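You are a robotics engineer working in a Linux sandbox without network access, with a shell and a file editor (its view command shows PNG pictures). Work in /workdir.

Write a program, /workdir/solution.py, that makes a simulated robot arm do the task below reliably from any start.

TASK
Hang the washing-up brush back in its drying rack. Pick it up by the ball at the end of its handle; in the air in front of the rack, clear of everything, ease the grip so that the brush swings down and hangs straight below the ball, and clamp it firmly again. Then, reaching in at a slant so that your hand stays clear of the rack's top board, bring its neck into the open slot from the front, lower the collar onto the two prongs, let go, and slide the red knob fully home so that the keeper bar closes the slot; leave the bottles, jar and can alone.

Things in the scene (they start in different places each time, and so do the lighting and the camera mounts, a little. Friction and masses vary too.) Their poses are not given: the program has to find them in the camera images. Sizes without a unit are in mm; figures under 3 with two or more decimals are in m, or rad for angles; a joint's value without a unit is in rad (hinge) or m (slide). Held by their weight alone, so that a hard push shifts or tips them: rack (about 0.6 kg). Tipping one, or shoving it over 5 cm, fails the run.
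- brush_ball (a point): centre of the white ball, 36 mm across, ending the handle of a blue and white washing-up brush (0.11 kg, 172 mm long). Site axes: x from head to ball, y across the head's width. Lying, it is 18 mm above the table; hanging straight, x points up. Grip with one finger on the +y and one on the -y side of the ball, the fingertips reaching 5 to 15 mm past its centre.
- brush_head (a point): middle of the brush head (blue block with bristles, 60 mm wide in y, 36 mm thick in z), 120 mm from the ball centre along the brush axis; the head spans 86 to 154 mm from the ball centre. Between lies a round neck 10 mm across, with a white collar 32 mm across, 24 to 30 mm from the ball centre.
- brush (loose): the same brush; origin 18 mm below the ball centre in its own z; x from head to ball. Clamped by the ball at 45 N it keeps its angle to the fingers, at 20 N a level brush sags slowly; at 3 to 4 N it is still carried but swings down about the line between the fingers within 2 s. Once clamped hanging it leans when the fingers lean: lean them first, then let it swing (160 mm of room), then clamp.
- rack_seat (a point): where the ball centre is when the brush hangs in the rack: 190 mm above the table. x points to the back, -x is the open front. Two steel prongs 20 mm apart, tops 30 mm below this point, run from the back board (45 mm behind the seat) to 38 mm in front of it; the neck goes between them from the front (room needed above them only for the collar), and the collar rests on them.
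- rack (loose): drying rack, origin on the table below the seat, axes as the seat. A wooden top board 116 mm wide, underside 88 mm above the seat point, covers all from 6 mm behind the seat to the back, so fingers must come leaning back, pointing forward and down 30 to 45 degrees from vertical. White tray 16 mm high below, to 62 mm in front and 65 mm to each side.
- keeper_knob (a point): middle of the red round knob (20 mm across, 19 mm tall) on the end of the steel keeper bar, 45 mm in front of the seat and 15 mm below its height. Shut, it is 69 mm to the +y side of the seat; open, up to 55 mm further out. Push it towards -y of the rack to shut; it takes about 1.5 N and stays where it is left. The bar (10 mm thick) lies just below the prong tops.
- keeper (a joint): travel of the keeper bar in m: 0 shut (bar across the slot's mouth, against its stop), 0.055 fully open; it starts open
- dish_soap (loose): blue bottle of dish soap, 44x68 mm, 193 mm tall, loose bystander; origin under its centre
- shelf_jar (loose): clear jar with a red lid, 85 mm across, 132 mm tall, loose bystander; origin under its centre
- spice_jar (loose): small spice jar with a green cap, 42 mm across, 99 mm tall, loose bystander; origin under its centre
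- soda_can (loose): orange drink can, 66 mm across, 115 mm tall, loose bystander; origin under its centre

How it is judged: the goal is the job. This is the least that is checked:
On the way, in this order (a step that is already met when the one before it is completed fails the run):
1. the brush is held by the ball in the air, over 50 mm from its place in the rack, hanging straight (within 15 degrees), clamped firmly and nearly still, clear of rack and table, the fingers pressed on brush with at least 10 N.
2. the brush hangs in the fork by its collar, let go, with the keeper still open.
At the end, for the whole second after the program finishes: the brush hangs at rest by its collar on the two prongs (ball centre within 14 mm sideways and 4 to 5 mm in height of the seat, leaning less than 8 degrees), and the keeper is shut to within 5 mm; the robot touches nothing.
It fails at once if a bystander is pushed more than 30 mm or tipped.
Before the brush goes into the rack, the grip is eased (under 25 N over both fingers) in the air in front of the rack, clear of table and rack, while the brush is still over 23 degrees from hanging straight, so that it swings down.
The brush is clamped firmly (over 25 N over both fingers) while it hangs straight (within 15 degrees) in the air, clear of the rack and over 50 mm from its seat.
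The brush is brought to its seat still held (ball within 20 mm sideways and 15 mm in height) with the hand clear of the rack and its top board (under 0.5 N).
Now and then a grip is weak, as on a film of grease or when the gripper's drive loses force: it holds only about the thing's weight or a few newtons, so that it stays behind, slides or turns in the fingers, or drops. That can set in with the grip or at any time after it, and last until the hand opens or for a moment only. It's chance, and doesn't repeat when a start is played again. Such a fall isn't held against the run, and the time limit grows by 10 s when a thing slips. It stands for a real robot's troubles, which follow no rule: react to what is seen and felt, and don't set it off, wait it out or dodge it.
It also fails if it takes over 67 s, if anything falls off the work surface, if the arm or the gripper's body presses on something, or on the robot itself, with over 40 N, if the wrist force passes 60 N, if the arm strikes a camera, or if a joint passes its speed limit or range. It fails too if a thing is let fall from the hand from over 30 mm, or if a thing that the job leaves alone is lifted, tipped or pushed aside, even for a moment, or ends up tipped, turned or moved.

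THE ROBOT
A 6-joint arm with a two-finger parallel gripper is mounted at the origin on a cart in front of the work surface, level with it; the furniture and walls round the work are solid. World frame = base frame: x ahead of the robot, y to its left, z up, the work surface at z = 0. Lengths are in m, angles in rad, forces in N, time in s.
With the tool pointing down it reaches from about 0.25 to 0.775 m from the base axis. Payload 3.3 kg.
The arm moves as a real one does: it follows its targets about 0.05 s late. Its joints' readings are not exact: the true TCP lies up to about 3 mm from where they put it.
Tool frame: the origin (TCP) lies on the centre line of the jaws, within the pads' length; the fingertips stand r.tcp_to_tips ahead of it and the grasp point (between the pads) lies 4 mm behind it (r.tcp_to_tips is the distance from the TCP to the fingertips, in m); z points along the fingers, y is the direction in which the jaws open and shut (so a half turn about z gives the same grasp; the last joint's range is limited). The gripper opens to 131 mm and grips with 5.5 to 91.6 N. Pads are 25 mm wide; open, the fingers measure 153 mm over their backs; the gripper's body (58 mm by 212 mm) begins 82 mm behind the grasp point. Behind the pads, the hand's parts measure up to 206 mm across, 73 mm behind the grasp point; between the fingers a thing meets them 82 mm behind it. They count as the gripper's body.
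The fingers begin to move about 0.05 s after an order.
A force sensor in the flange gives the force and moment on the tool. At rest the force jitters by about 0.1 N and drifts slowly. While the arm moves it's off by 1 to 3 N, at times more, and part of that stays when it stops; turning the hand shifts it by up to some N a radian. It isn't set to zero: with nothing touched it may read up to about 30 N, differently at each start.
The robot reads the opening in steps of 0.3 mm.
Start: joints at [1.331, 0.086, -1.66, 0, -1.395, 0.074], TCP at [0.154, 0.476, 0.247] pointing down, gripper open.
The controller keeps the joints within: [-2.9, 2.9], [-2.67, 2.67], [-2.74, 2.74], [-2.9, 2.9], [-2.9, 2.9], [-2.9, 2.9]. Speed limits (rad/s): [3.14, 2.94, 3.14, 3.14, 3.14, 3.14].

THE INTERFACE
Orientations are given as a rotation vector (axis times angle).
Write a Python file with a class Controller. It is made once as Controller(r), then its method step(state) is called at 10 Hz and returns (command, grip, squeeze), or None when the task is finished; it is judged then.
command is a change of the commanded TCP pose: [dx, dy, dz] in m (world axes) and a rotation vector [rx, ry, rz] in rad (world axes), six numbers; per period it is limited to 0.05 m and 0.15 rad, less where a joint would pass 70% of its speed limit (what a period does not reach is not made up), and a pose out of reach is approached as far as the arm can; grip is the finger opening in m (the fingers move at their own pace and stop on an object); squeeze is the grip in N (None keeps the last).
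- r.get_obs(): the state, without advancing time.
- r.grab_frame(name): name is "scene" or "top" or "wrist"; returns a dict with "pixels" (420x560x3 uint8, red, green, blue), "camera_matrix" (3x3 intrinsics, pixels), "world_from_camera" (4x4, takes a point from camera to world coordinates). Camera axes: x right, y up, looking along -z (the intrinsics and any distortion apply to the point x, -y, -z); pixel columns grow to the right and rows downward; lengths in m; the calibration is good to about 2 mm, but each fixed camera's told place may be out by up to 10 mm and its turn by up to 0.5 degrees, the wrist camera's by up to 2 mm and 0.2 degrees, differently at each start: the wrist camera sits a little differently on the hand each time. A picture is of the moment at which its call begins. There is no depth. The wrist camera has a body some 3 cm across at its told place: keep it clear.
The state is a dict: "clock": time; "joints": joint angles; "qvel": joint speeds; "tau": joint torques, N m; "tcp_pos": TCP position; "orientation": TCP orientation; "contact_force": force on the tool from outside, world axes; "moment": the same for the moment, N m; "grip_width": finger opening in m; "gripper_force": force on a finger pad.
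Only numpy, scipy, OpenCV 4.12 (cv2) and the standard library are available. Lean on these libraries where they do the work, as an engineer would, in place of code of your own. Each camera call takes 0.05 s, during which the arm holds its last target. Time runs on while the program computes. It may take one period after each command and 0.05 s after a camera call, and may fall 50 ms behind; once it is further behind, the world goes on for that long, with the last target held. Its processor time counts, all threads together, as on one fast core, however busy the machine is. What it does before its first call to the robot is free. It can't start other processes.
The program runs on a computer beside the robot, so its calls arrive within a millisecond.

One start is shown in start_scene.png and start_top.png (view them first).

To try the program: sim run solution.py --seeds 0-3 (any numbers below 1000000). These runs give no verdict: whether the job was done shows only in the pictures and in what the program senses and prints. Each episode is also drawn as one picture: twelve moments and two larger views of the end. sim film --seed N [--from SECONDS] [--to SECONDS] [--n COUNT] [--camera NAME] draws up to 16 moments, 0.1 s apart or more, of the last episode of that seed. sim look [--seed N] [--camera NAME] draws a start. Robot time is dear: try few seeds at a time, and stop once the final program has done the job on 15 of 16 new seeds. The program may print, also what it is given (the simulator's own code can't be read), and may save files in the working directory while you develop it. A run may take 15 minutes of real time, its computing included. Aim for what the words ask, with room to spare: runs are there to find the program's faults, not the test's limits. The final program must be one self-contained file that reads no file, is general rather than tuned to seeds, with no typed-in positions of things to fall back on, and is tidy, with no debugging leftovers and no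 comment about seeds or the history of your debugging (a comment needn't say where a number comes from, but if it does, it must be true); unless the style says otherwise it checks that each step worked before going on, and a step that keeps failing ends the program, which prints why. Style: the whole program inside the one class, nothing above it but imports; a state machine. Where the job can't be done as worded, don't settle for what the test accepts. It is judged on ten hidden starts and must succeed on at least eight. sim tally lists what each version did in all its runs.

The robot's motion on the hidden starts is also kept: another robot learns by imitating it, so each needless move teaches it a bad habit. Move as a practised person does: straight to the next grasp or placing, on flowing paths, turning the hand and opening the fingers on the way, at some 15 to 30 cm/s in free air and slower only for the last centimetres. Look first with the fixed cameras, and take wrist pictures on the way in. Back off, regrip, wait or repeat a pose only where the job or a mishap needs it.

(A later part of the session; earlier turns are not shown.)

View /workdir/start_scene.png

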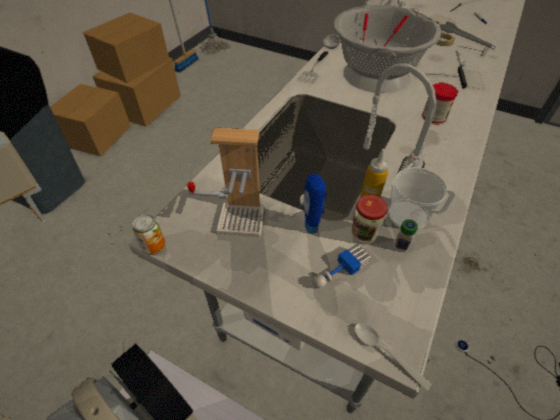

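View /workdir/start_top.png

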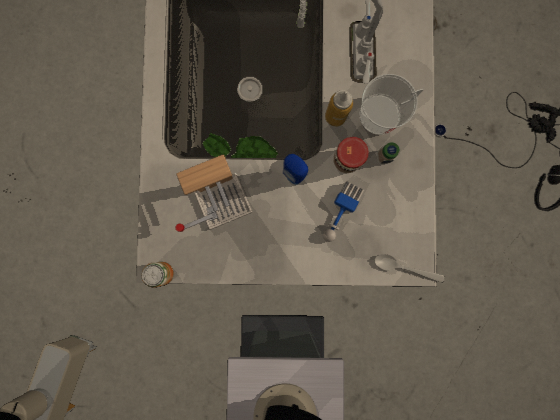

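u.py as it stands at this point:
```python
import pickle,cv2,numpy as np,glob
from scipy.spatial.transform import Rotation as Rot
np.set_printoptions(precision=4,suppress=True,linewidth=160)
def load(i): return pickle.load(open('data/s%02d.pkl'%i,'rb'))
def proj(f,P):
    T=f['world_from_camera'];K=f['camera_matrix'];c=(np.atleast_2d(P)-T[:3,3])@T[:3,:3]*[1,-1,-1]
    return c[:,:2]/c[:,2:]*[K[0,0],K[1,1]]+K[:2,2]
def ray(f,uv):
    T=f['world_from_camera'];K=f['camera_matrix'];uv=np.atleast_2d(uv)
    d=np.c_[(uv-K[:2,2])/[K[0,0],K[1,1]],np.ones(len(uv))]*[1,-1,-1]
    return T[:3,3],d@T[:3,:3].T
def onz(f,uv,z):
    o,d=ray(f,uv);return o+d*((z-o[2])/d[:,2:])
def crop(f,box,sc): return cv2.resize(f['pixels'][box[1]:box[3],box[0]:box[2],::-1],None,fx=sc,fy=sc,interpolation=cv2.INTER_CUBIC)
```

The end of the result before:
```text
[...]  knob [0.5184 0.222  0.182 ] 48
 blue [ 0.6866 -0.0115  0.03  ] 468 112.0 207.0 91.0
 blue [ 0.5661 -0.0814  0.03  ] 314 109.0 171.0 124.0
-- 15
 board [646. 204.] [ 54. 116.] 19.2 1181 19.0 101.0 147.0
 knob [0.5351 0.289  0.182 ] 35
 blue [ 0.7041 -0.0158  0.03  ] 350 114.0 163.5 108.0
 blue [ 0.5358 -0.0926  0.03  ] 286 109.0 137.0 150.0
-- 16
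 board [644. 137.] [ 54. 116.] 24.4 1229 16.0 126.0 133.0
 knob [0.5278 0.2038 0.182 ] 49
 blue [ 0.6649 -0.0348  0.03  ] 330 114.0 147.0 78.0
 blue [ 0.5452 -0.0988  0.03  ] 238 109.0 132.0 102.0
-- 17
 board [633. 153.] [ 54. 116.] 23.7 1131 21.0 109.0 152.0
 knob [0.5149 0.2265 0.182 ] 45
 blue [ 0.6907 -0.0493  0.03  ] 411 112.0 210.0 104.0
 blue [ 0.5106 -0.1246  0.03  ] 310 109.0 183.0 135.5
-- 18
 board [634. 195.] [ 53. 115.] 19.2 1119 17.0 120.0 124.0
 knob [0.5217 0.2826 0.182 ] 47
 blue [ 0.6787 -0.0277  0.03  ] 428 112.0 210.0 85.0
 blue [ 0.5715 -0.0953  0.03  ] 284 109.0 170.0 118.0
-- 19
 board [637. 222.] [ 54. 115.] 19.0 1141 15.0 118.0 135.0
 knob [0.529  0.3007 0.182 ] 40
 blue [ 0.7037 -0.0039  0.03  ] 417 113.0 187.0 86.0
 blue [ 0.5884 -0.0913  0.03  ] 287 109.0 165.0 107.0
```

```bash
cd /workdir; cat > ex1.py <<'E'
import numpy as np, pickle, time, cv2
from scipy.spatial.transform import Rotation as Rot
def onz(f,uv,z):
    T=f['world_from_camera'];K=f['camera_matrix'];uv=np.atleast_2d(uv)
    d=np.c_[(uv-K[:2,2])/[K[0,0],K[1,1]],np.ones(len(uv))]*[1,-1,-1]@T[:3,:3].T
    return T[:3,3]+d*((z-T[2,3])/d[:,2:])
def blobs(m,mn):
    n,l,s,c=cv2.connectedComponentsWithStats(m.astype(np.uint8))
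    return [np.argwhere(l==i)[:,::-1].astype(float) for i in range(1,n) if s[i,4]>=mn]
def R(p): return Rot.from_euler('xyz',[np.pi,-p[4],p[3]])
class Controller:
    def __init__(s, r):
        s.r=r; s.g=s.run(); s.log=[]; s.fr=[]; s.grip=.131
    def shot(s,n='wrist'):
        f=s.r.grab_frame(n); f['name']=n; f['st']=s.st; s.fr.append(f); return f
    def go(s,p,T,shots=0):
        p=np.array(p,float);a=s.p.copy();n=int(T*10)
        for i in range(1,n+1):
            if shots and i%shots==0: s.shot()
            u=i/n;q=a+(p-a)*(3*u*u-2*u**3)
            c=np.r_[q[:3]-s.p[:3],(R(q)*R(s.p).inv()).as_rotvec()];s.p=q
            yield c
        for i in range(3): yield np.zeros(6)
        s.shot()
    def run(s):
        e=Rot.from_rotvec(s.st['orientation']).as_matrix()
        s.p=np.r_[s.st['tcp_pos'],np.arctan2(e[1,0],e[0,0]),0]
        f=s.shot('top');s.shot('scene')
        h,sa,v=cv2.split(cv2.cvtColor(cv2.GaussianBlur(f['pixels'],(3,3),0),cv2.COLOR_RGB2HSV))
        m=cv2.morphologyEx(((h>=7)&(h<=32)&(sa>85)&(v>75)).astype(np.uint8),cv2.MORPH_OPEN,np.ones((3,3)))
        c,wh,a=cv2.minAreaRect((onz(f,blobs(m,500)[0],.288)[:,:2]*1000).astype(np.float32));a=np.radians(a)
        ex=np.array([np.cos(a),np.sin(a),0]);ey=np.array([-ex[1],ex[0],0]);seat=np.r_[np.array(c)/1000,.19]-.032*ex
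        P=min([onz(f,b,.025) for b in blobs((h>98)&(h<125)&(sa>110)&(v>35),150)],key=lambda P:P[:,0].mean())
        c=P.mean(0);ax=np.linalg.svd(P-c,full_matrices=False)[2][0];ax*=np.sign(ax[0]);ball=c-.088*ax;b=np.arctan2(ax[1],ax[0])
        print(seat,a,ball,b)
        yield from s.go([*ball[:2]-.02*ax[:2],.16,b,.3],3.2,4)
        s.grip=.07
        yield from s.go([*ball[:2]-.01*ax[:2],.10,b,.3],.8)
        yield from s.go([*ball[:2],.06,b,.3],.8)
        yield from s.go([*ball[:2],.06,b,0],.8)
        s.grip=.036
        yield from s.go([*(seat-.23*ex+[0,0,.03]),a,.66],2.5,5)
        s.shot('top');s.shot('scene')
        for d in (.16,.12,.085):
            yield from s.go([*(seat-d*ex+[0,0,.015]),a,.66],.8)
        s.shot('top');s.shot('scene')
        s.grip=0
        yield from s.go([*(seat-.1*ex+.09*ey+[0,0,.015]),a,.66],1.)
        yield from s.go([*(seat-.06*ex+.17*ey+[0,0,.015]),a,.66],1.)
        s.shot('top');s.shot('scene')
    def step(s, st):
        s.st=st
        c=next(s.g,None)
        if c is None:
            pickle.dump((s.log,s.fr),open('data/ex_%d.pkl'%time.time_ns(),'wb'));return None
        s.log.append((st,s.p.copy()))
        return c,s.grip,20
E
sim run ex1.py --seeds 4; ls data pics
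```

```text
seed 4: ran (18.35 s)
  peaks (forces smoothed over 0.04 s; joint_speed as a share of its limit): {'wrist_N': 3.87, 'joint_speed': 0.3}
  printed:
    [0.62034479 0.15753486 0.19      ] 0.3257876919427013 [ 0.45637645 -0.07525679  0.025     ] 0.3448505738979911
seed 4 drawn, picture: /workdir/pics/film_21_4.png
1 run
data:
ex_1799215391209047609.pkl
s00.pkl
s01.pkl
s02.pkl
s03.pkl
s04.pkl
s05.pkl
s06.pkl
s07.pkl
s08.pkl
s09.pkl
s10.pkl
s11.pkl
s12.pkl
s13.pkl
s14.pkl
s15.pkl
s16.pkl
s17.pkl
s18.pkl
s19.pkl

pics:
film_21_4.png
look_1.png
look_2.png
look_3.png
m_scene.png
m_top.png
w.png
z.png
```

```bash
cd /workdir; mv data/ex_* data/ex1.pkl; python3 - <<'E'
from u import *
log,fr=pickle.load(open('data/ex1.pkl','rb'))
ims=[]
for i,f in enumerate(fr):
    im=f['pixels'][...,::-1].copy();cv2.putText(im,'%d %.1f'%(i,f['st']['clock']),(5,20),0,.7,(0,255,255),2);ims.append(im)
ims=ims[2:]
while len(ims)%4: ims.append(ims[0]*0)
M=np.vstack([np.hstack(ims[i:i+4]) for i in range(0,len(ims),4)])
cv2.imwrite('pics/a.png',M[:1680]);cv2.imwrite('pics/b.png',M[1680:])
pp=None
for st,p in log[:75]+log[-45:]:
    print('%.2f'%st['clock'],(st['tcp_pos']-(pp if pp is not None else p)[:3])*1000,st['joints'].round(2),st['contact_force'].round(2),st['moment'].round(3),round(st['grip_width'],4));pp=p
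E
```

View /workdir/pics/film_21_4.png

View /workdir/pics/a.png

View /workdir/pics/b.png

```text
0.00 [-0.8128  1.599   0.2469] [ 1.33  0.09 -1.66  0.   -1.4   0.07] [-12.03  -1.31  -3.47] [ 0.001  0.375 -0.126] 0.1313
0.20 [-0.7929  1.615   0.5457] [ 1.33  0.09 -1.66  0.   -1.4   0.07] [-12.12  -1.62  -3.55] [ 0.009  0.367 -0.146] 0.131
0.30 [-2.0341  4.111   1.8594] [ 1.33  0.08 -1.67  0.   -1.39  0.07] [-10.75  -1.55  -2.86] [ 0.065  0.365 -0.132] 0.131
0.40 [-2.6568  5.0404  1.5904] [ 1.32  0.06 -1.69  0.   -1.39  0.08] [-12.59   0.34  -2.85] [ 0.04   0.357 -0.136] 0.131
0.55 [-2.9375  5.6841  1.7377] [ 1.3   0.04 -1.71  0.   -1.38  0.08] [-13.33   0.73  -4.43] [ 0.116  0.431 -0.136] 0.131
0.65 [-3.5366  6.8763  1.3007] [ 1.29  0.02 -1.74  0.   -1.37  0.08] [-11.3   -0.25  -3.36] [ 0.038  0.361 -0.115] 0.131
0.75 [-4.2129  7.4319  1.3891] [ 1.26 -0.02 -1.78  0.   -1.35  0.08] [-12.68   0.88  -3.48] [ 0.043  0.378 -0.121] 0.131
0.85 [-4.5726  8.3621  1.7059] [ 1.24 -0.05 -1.82 -0.   -1.34  0.08] [-11.72   1.65  -3.53] [ 0.026  0.387 -0.117] 0.131
1.00 [-4.6012 10.0185  2.5919] [ 1.2  -0.09 -1.86 -0.   -1.33  0.07] [-11.68   1.83  -3.9 ] [ 0.185  0.397 -0.104] 0.131
1.10 [-5.2903 11.2058  1.9422] [ 1.17 -0.13 -1.91 -0.   -1.31  0.07] [-11.03   0.32  -2.41] [-0.027  0.416 -0.118] 0.131
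1.20 [-5.7525 10.9951  1.8978] [ 1.12 -0.18 -1.95 -0.   -1.3   0.06] [-12.49  -0.64  -4.94] [-0.055  0.419 -0.121] 0.131
1.30 [-5.8635 11.5631  2.3293] [ 1.07 -0.22 -2.   -0.   -1.29  0.05] [-11.75   1.02  -3.14] [-0.061  0.419 -0.119] 0.131
1.45 [-5.2646 12.5465  3.1833] [ 1.01 -0.26 -2.04 -0.   -1.27  0.03] [-10.18   2.65  -3.84] [ 0.157  0.464 -0.106] 0.131
1.55 [-5.0866 12.8924  2.7346] [ 0.95 -0.3  -2.08 -0.   -1.26  0.  ] [-12.11  -0.98  -4.76] [-0.076  0.441 -0.12 ] 0.131
1.65 [-5.3679 12.1363  2.6562] [ 0.88 -0.34 -2.12 -0.   -1.25 -0.03] [-12.93  -2.11  -3.3 ] [-0.103  0.452 -0.108] 0.131
1.75 [-5.4112 12.3114  2.9808] [ 0.8  -0.38 -2.15  0.01 -1.24 -0.07] [-10.35  -1.95  -4.03] [-0.119  0.467 -0.111] 0.131
1.90 [-5.2734 12.829   3.4199] [ 0.72 -0.41 -2.18  0.01 -1.22 -0.11] [-11.74   3.64  -2.35] [ 0.142  0.555 -0.079] 0.131
2.00 [-5.4458 13.1552  3.1909] [ 0.63 -0.42 -2.2   0.02 -1.21 -0.16] [-11.71  -0.29  -2.22] [-0.089  0.51  -0.104] 0.131
2.10 [-5.6156 12.2457  3.02  ] [ 0.53 -0.44 -2.22  0.03 -1.19 -0.21] [-13.21  -0.35  -2.59] [-0.097  0.572 -0.114] 0.131
2.20 [-5.4323 11.921   3.1957] [ 0.44 -0.44 -2.23  0.05 -1.17 -0.27] [-11.79   1.18  -3.64] [-0.077  0.566 -0.104] 0.131
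2.35 [-5.0425 11.7374  4.641 ] [ 0.35 -0.44 -2.24  0.06 -1.15 -0.33] [-11.05   2.87  -4.5 ] [ 0.096  0.641 -0.053] 0.131
2.45 [-4.6057 11.9585  5.4965] [ 0.26 -0.43 -2.24  0.08 -1.13 -0.38] [-11.47   0.4   -2.37] [-0.1    0.606 -0.098] 0.131
2.55 [-5.9016 10.3853  3.4891] [ 0.18 -0.41 -2.24  0.09 -1.11 -0.43] [-12.77  -0.3   -4.2 ] [-0.134  0.623 -0.109] 0.131
2.65 [-7.2694  9.4915  1.569 ] [ 0.1  -0.39 -2.23  0.11 -1.08 -0.48] [-12.46   0.54  -2.33] [-0.114  0.669 -0.093] 0.131
2.80 [-7.0973  9.2002  1.4222] [ 0.04 -0.36 -2.22  0.12 -1.06 -0.52] [-13.99   2.37  -3.63] [ 0.059  0.708 -0.024] 0.131
2.90 [-6.2111  9.097   2.0832] [-0.02 -0.34 -2.21  0.14 -1.04 -0.55] [-11.8    1.96  -2.45] [-0.089  0.674 -0.088] 0.131
3.00 [-5.8307  7.7573  1.5887] [-0.07 -0.31 -2.2   0.15 -1.02 -0.58] [-12.38   2.53  -4.92] [-0.097  0.7   -0.081] 0.131
3.10 [-5.465   6.7025  1.2363] [-0.12 -0.28 -2.18  0.16 -1.01 -0.61] [-13.17   1.49  -4.19] [-0.075  0.716 -0.095] 0.131
3.25 [-4.8558  6.1984  1.0508] [-0.15 -0.26 -2.17  0.17 -0.99 -0.63] [-12.53   3.55  -5.05] [ 0.027  0.792 -0.039] 0.131
3.35 [-3.0103  5.3377  1.6878] [-0.18 -0.24 -2.16  0.18 -0.98 -0.64] [-10.29   3.11  -3.22] [-0.054  0.704 -0.06 ] 0.131
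3.45 [-1.901   3.4551  1.0293] [-0.2  -0.22 -2.15  0.19 -0.97 -0.65] [-10.13   0.79  -3.88] [-0.077  0.717 -0.085] 0.131
3.55 [-1.227   1.957   0.3586] [-0.22 -0.21 -2.14  0.19 -0.96 -0.66] [-11.96   1.49  -4.47] [-0.079  0.74  -0.074] 0.131
3.70 [-0.5798  0.8224  0.2376] [-0.22 -0.2  -2.14  0.2  -0.96 -0.66] [-12.14   2.24  -4.25] [-0.044  0.763 -0.065] 0.131
3.80 [0.0073 0.2683 0.5306] [-0.23 -0.2  -2.13  0.2  -0.96 -0.66] [-12.36   2.22  -4.02] [-0.039  0.758 -0.075] 0.131
3.90 [0.0554 0.2567 0.5757] [-0.23 -0.2  -2.13  0.2  -0.96 -0.66] [-12.3    2.68  -3.9 ] [-0.024  0.746 -0.059] 0.131
4.00 [0.0612 0.2522 0.5663] [-0.23 -0.2  -2.13  0.2  -0.96 -0.66] [-12.17   2.44  -3.99] [-0.034  0.744 -0.067] 0.131
4.15 [ 0.5195 -0.1061  2.7002] [-0.23 -0.2  -2.13  0.2  -0.96 -0.66] [-12.91   1.24  -3.72] [-0.046  0.756 -0.07 ] 0.1259
4.25 [ 2.3499 -1.2326  7.0792] [-0.23 -0.19 -2.14  0.2  -0.94 -0.67] [-11.63   1.17  -4.1 ] [-0.068  0.703 -0.081] 0.1056
4.35 [ 2.0838 -2.1863  8.1068] [-0.23 -0.18 -2.14  0.2  -0.92 -0.67] [-12.35   1.06  -4.26] [-0.071  0.749 -0.081] 0.0826
4.45 [ 0.2423 -1.9693  6.5807] [-0.22 -0.16 -2.16  0.2  -0.9  -0.67] [-12.78   0.74  -4.39] [-0.048  0.776 -0.071] 0.0716
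4.55 [-0.6541 -1.2615  5.2861] [-0.22 -0.14 -2.17  0.21 -0.87 -0.68] [-12.12   2.62  -5.25] [-0.063  0.762 -0.069] 0.0702
4.65 [-0.7622 -0.6599  4.15  ] [-0.22 -0.12 -2.17  0.21 -0.84 -0.68] [-10.73   1.65  -4.34] [-0.053  0.747 -0.059] 0.0699
4.75 [-0.7068 -0.1691  2.5775] [-0.21 -0.1  -2.18  0.22 -0.82 -0.69] [-11.49   0.89  -3.34] [-0.06   0.768 -0.071] 0.0699
4.85 [-0.5533  0.1552  0.4013] [-0.21 -0.09 -2.18  0.22 -0.81 -0.69] [-11.89   1.9   -3.67] [-0.056  0.778 -0.063] 0.0699
4.95 [-0.1979  0.2713 -0.3763] [-0.21 -0.09 -2.18  0.22 -0.81 -0.69] [-11.56   2.22  -3.88] [-0.065  0.72  -0.088] 0.0699
5.05 [-0.1676  0.2654 -0.3646] [-0.21 -0.09 -2.18  0.22 -0.81 -0.69] [-11.7    2.04  -4.33] [-0.052  0.744 -0.067] 0.0699
5.15 [-0.1798  0.2676 -0.357 ] [-0.21 -0.09 -2.18  0.22 -0.81 -0.69] [-11.9    2.54  -4.02] [-0.046  0.746 -0.053] 0.0699
5.30 [-0.0087 -0.0197  1.4901] [-0.21 -0.09 -2.18  0.22 -0.81 -0.69] [-11.84   2.11  -3.82] [-0.059  0.761 -0.07 ] 0.0699
5.40 [ 0.8982 -0.3497  4.8461] [-0.21 -0.09 -2.18  0.22 -0.8  -0.69] [-12.04   2.34  -3.44] [-0.025  0.721 -0.086] 0.0699
5.50 [ 0.4548 -0.2974  5.3033] [-0.21 -0.08 -2.19  0.22 -0.78 -0.69] [-11.89   1.14  -3.65] [-0.08   0.742 -0.077] 0.0699
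5.60 [-0.3669 -0.1261  4.4203] [-0.21 -0.06 -2.19  0.23 -0.76 -0.7 ] [-11.86   2.5   -4.23] [-0.042  0.776 -0.085] 0.0699
5.70 [-0.7911 -0.0281  3.5522] [-0.2  -0.04 -2.19  0.23 -0.74 -0.7 ] [-11.13   1.08  -2.97] [-0.058  0.734 -0.065] 0.0699
5.80 [-0.8424  0.0792  2.7243] [-0.2  -0.02 -2.19  0.23 -0.73 -0.7 ] [-11.75   1.48  -3.46] [-0.064  0.765 -0.075] 0.0699
5.90 [-0.707   0.1787  1.7019] [-0.2  -0.01 -2.19  0.24 -0.71 -0.7 ] [-12.99   1.44  -3.89] [-0.039  0.783 -0.07 ] 0.0699
6.00 [-0.4636  0.2861  0.3134] [-0.2  -0.   -2.19  0.24 -0.7  -0.71] [-11.95   1.46  -4.95] [-0.055  0.758 -0.072] 0.0699
6.10 [-0.1397  0.2623 -0.1529] [-0.2   0.   -2.19  0.24 -0.7  -0.71] [-11.55   2.06  -4.85] [-0.058  0.719 -0.082] 0.0699
6.20 [-0.1609  0.2954 -0.1694] [-0.2   0.   -2.19  0.24 -0.7  -0.71] [-11.47   1.87  -4.72] [-0.037  0.75  -0.062] 0.0699
6.30 [-0.1598  0.301  -0.178 ] [-0.2   0.   -2.19  0.24 -0.7  -0.71] [-11.61   1.7   -4.63] [-0.052  0.741 -0.063] 0.0699
6.45 [-0.1838  0.8199 -0.3318] [-0.2   0.   -2.19  0.24 -0.7  -0.7 ] [-11.56   2.06  -4.97] [-0.027  0.714 -0.062] 0.0699
6.55 [-1.8999  0.8422 -0.6395] [-0.19  0.01 -2.18  0.21 -0.72 -0.67] [-12.32   1.59  -3.86] [-0.057  0.786 -0.061] 0.0699
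6.65 [-1.3409  0.666  -0.1864] [-0.17  0.03 -2.15  0.16 -0.76 -0.62] [-11.95   0.91  -3.9 ] [-0.045  0.672 -0.076] 0.0699
6.75 [-0.9089  0.747  -0.0992] [-0.14  0.06 -2.12  0.12 -0.81 -0.56] [-12.05   1.85  -3.34] [-0.005  0.573 -0.088] 0.0699
6.85 [-0.6245  0.8767 -0.1985] [-0.12  0.1  -2.08  0.07 -0.86 -0.51] [-11.81   1.73  -4.19] [ 0.025  0.496 -0.106] 0.0699
6.95 [-0.3296  0.9929 -0.3933] [-0.11  0.13 -2.04  0.04 -0.91 -0.47] [-11.28   2.34  -2.5 ] [ 0.046  0.425 -0.115] 0.0699
7.05 [-0.0344  1.0993 -0.6789] [-0.09  0.16 -2.01  0.02 -0.94 -0.45] [-11.46   2.04  -3.01] [ 0.082  0.37  -0.11 ] 0.0699
7.15 [ 0.0932  1.0888 -0.9303] [-0.08  0.18 -1.99  0.   -0.97 -0.43] [-10.71   1.14  -3.49] [ 0.091  0.282 -0.125] 0.0699
7.25 [-0.1531  0.8625 -0.6383] [-0.08  0.18 -1.99  0.   -0.98 -0.43] [-10.81   1.69  -2.72] [ 0.064  0.293 -0.117] 0.0699
7.35 [-0.4535  0.8701 -0.6694] [-0.08  0.18 -1.99  0.   -0.98 -0.43] [-10.88   1.98  -3.27] [ 0.086  0.321 -0.125] 0.0699
7.45 [-0.7212  0.7066 -0.6756] [-0.08  0.18 -1.99  0.   -0.98 -0.43] [-11.48   1.76  -3.6 ] [ 0.087  0.316 -0.116] 0.0699
7.60 [-0.4169 -0.083  -1.1491] [-0.08  0.18 -1.99  0.   -0.98 -0.43] [-11.25   2.11  -4.17] [ 0.1    0.324 -0.122] 0.0648
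7.70 [ 1.2065 -2.2143 -0.5573] [-0.08  0.17 -1.99  0.   -0.98 -0.43] [-10.34   1.62  -3.55] [ 0.047  0.286 -0.123] 0.0447
7.80 [ 1.3186 -2.8596 -0.482 ] [-0.08  0.15 -2.    0.01 -0.97 -0.43] [-10.03   1.24  -4.27] [ 0.063  0.313 -0.118] 0.0371
7.90 [ 0.9872 -2.6904 -1.2984] [-0.08  0.13 -2.02  0.02 -0.96 -0.43] [-11.     2.83  -3.7 ] [ 0.071  0.4   -0.129] 0.0362
8.05 [ 1.334  -2.9984 -1.6025] [-0.07  0.1  -2.04  0.03 -0.95 -0.43] [-10.54   0.67  -3.88] [ 0.021  0.357 -0.112] 0.0359
8.15 [ 1.1675 -3.1645 -3.0366] [-0.07  0.07 -2.06  0.04 -0.94 -0.43] [-11.48   0.25  -3.22] [ 0.059  0.43  -0.122] 0.0359
12.15 [ 32.2031 154.4639 116.9191] [ 0.28 -0.43 -2.34  0.05 -0.57 -0.08] [-12.73   1.64  -4.79] [-0.181  1.187 -0.008] 0.0359
12.25 [-2.8912 -0.8184  1.2922] [ 0.28 -0.41 -2.33  0.05 -0.56 -0.08] [-11.8    2.7   -5.95] [-0.199  1.193 -0.019] 0.0359
12.35 [-2.891  -0.8345  0.4122] [ 0.28 -0.38 -2.31  0.05 -0.55 -0.07] [-11.79   1.65  -3.98] [-0.194  1.208 -0.006] 0.0359
12.45 [-2.4039 -0.668   0.0979] [ 0.29 -0.36 -2.3   0.05 -0.55 -0.07] [-12.13   1.33  -6.02] [-0.194  1.188 -0.012] 0.0359
12.55 [-1.5075 -0.3789  0.0464] [ 0.29 -0.34 -2.28  0.05 -0.54 -0.07] [-11.68   1.55  -5.66] [-0.18   1.168 -0.018] 0.0359
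12.65 [-0.2728  0.0445  0.0168] [ 0.29 -0.33 -2.28  0.05 -0.54 -0.07] [-11.34   2.36  -4.6 ] [-0.187  1.156 -0.014] 0.0359
12.75 [0.2641 0.2489 0.0808] [ 0.29 -0.33 -2.28  0.05 -0.54 -0.07] [-12.55   1.46  -4.5 ] [-0.195  1.179 -0.017] 0.0359
12.85 [0.2608 0.238  0.0587] [ 0.29 -0.33 -2.28  0.05 -0.54 -0.07] [-12.5    1.28  -4.41] [-0.211  1.185 -0.022] 0.0359
12.95 [0.2399 0.2424 0.0285] [ 0.29 -0.33 -2.28  0.05 -0.54 -0.07] [-12.48   1.32  -4.82] [-0.201  1.173 -0.02 ] 0.0359
13.10 [-1.0093 -0.1922  0.2326] [ 0.29 -0.33 -2.28  0.05 -0.54 -0.07] [-12.71   1.46  -5.02] [-0.206  1.202 -0.018] 0.0359
13.20 [-2.2453 -0.5741  1.3131] [ 0.29 -0.32 -2.27  0.05 -0.53 -0.07] [-12.12   2.63  -4.78] [-0.179  1.195 -0.013] 0.0359
13.30 [-2.4502 -0.6827  1.6557] [ 0.29 -0.31 -2.26  0.05 -0.53 -0.07] [-12.28   2.23  -4.32] [-0.194  1.171 -0.026] 0.0359
13.40 [-2.5843 -0.6924  1.0026] [ 0.29 -0.29 -2.24  0.05 -0.52 -0.07] [-13.4    1.97  -5.55] [-0.207  1.203 -0.017] 0.0359
13.50 [-2.5263 -0.7015  0.3345] [ 0.29 -0.27 -2.23  0.05 -0.52 -0.07] [-13.43   1.48  -5.51] [-0.198  1.205 -0.033] 0.0359
13.60 [-2.0889 -0.563   0.1244] [ 0.29 -0.25 -2.22  0.05 -0.52 -0.07] [-12.39   1.82  -5.15] [-0.186  1.163 -0.011] 0.0359
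13.70 [-1.3043 -0.2937  0.0778] [ 0.29 -0.23 -2.2   0.04 -0.51 -0.07] [-12.53   2.24  -5.69] [-0.193  1.185 -0.016] 0.0359
13.80 [-0.1932  0.0755  0.0843] [ 0.29 -0.23 -2.2   0.04 -0.51 -0.07] [-11.74   1.51  -5.63] [-0.192  1.166 -0.019] 0.0359
13.90 [0.232  0.2424 0.0839] [ 0.29 -0.22 -2.2   0.04 -0.51 -0.07] [-11.94   1.82  -5.41] [-0.178  1.175 -0.02 ] 0.0359
14.00 [0.2537 0.246  0.1166] [ 0.29 -0.22 -2.2   0.04 -0.51 -0.07] [-11.9    1.78  -5.28] [-0.189  1.176 -0.013] 0.0359
14.10 [0.242  0.2286 0.0828] [ 0.29 -0.22 -2.2   0.04 -0.51 -0.07] [-12.07   1.57  -5.36] [-0.186  1.173 -0.018] 0.0359
14.35 [ 1.3085 -0.9674  0.2855] [ 0.29 -0.22 -2.2   0.04 -0.51 -0.06] [-12.41   1.6   -5.44] [-0.203  1.185 -0.016] 0.0308
14.45 [ 3.6929 -2.7482  1.5583] [ 0.31 -0.23 -2.2   0.02 -0.51 -0.03] [-11.2   -0.1   -4.22] [-0.222  1.131 -0.036] 0.0108
14.55 [ 4.4776 -4.0743  1.805 ] [ 0.33 -0.23 -2.21 -0.01 -0.51  0.02] [-11.41   1.26  -4.41] [-0.223  1.152 -0.034] 0.0014
14.65 [ 4.6969 -4.8609  1.7038] [ 0.37 -0.24 -2.22 -0.05 -0.5   0.08] [-11.53   1.98  -4.86] [-0.19   1.149 -0.016] 0.0006
14.75 [ 4.809  -5.1139  1.7669] [ 0.4  -0.25 -2.23 -0.1  -0.5   0.15] [-11.43   0.86  -5.55] [-0.23   1.158 -0.027] 0.0006
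14.85 [ 4.8792 -4.7269  2.0455] [ 0.44 -0.26 -2.24 -0.15 -0.5   0.22] [-11.89   0.52  -5.6 ] [-0.171  1.192 -0.024] 0.0006
14.95 [ 4.9509 -3.5692  2.5199] [ 0.48 -0.26 -2.25 -0.2  -0.5   0.29] [-12.56   1.38  -5.85] [-0.204  1.196 -0.01 ] 0.0006
15.05 [ 4.9168 -1.7589  3.1374] [ 0.51 -0.27 -2.26 -0.24 -0.5   0.36] [-12.1    0.91  -5.3 ] [-0.216  1.184 -0.008] 0.0006
15.15 [4.1844 0.1987 3.3223] [ 0.54 -0.27 -2.26 -0.27 -0.51  0.4 ] [-12.2    1.84  -6.46] [-0.198  1.198  0.002] 0.0006
15.25 [2.7187 1.9671 2.9003] [ 0.55 -0.27 -2.27 -0.28 -0.51  0.43] [-11.46   1.48  -5.61] [-0.173  1.196  0.006] 0.0006
15.35 [1.3155 2.0507 1.831 ] [ 0.56 -0.27 -2.27 -0.29 -0.51  0.43] [-11.84   0.61  -5.19] [-0.218  1.184 -0.019] 0.0006
15.45 [0.7425 1.5592 1.2606] [ 0.56 -0.27 -2.27 -0.29 -0.51  0.43] [-12.3    2.09  -3.9 ] [-0.186  1.178 -0.016] 0.0006
15.55 [0.4288 1.3072 1.0196] [ 0.56 -0.27 -2.27 -0.29 -0.51  0.43] [-11.89   1.2   -4.91] [-0.212  1.163 -0.014] 0.0006
15.70 [ 0.0217 -1.3348  1.042 ] [ 0.56 -0.27 -2.27 -0.29 -0.51  0.44] [-12.28   1.23  -4.7 ] [-0.213  1.181 -0.031] 0.0006
15.80 [-1.209  -5.0698  0.7415] [ 0.57 -0.27 -2.27 -0.3  -0.51  0.46] [-12.83   1.42  -4.75] [-0.236  1.187 -0.038] 0.0006
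15.90 [-1.7709 -6.7784  0.0806] [ 0.58 -0.25 -2.26 -0.33 -0.51  0.49] [-12.24   0.42  -4.93] [-0.212  1.184 -0.024] 0.0006
16.00 [-1.7103 -7.4459  0.0534] [ 0.61 -0.23 -2.25 -0.35 -0.51  0.54] [-12.24  -0.15  -5.12] [-0.214  1.17  -0.029] 0.0006
16.10 [-1.7428 -7.7505  0.0159] [ 0.63 -0.21 -2.23 -0.39 -0.52  0.59] [-12.62   1.24  -5.69] [-0.194  1.18  -0.023] 0.0006
16.20 [-1.7497 -7.6283 -0.1251] [ 0.66 -0.19 -2.21 -0.42 -0.52  0.63] [-13.13   1.8   -6.  ] [-0.181  1.178 -0.03 ] 0.0006
16.30 [-1.6582 -6.9102 -0.1894] [ 0.68 -0.16 -2.2  -0.44 -0.52  0.67] [-12.84   0.47  -5.84] [-0.208  1.192 -0.036] 0.0006
16.40 [-1.4899 -5.7068 -0.2595] [ 0.7  -0.14 -2.18 -0.46 -0.52  0.71] [-12.06   1.87  -4.56] [-0.168  1.158  0.013] 0.0006
16.50 [-1.1296 -3.8551 -0.2541] [ 0.71 -0.12 -2.17 -0.48 -0.53  0.73] [-12.11   1.93  -5.27] [-0.177  1.176  0.001] 0.0006
16.60 [-0.4653 -1.1851 -0.0347] [ 0.72 -0.11 -2.16 -0.49 -0.53  0.75] [-11.1    0.8   -5.57] [-0.153  1.153  0.002] 0.0006
16.70 [-0.194  -0.0118  0.0525] [ 0.72 -0.11 -2.16 -0.49 -0.53  0.75] [-11.76   1.16  -4.8 ] [-0.183  1.172 -0.016] 0.0006
16.80 [-0.226  -0.0579  0.0192] [ 0.72 -0.11 -2.16 -0.49 -0.53  0.75] [-12.09   1.2   -5.15] [-0.205  1.167 -0.018] 0.0006
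```

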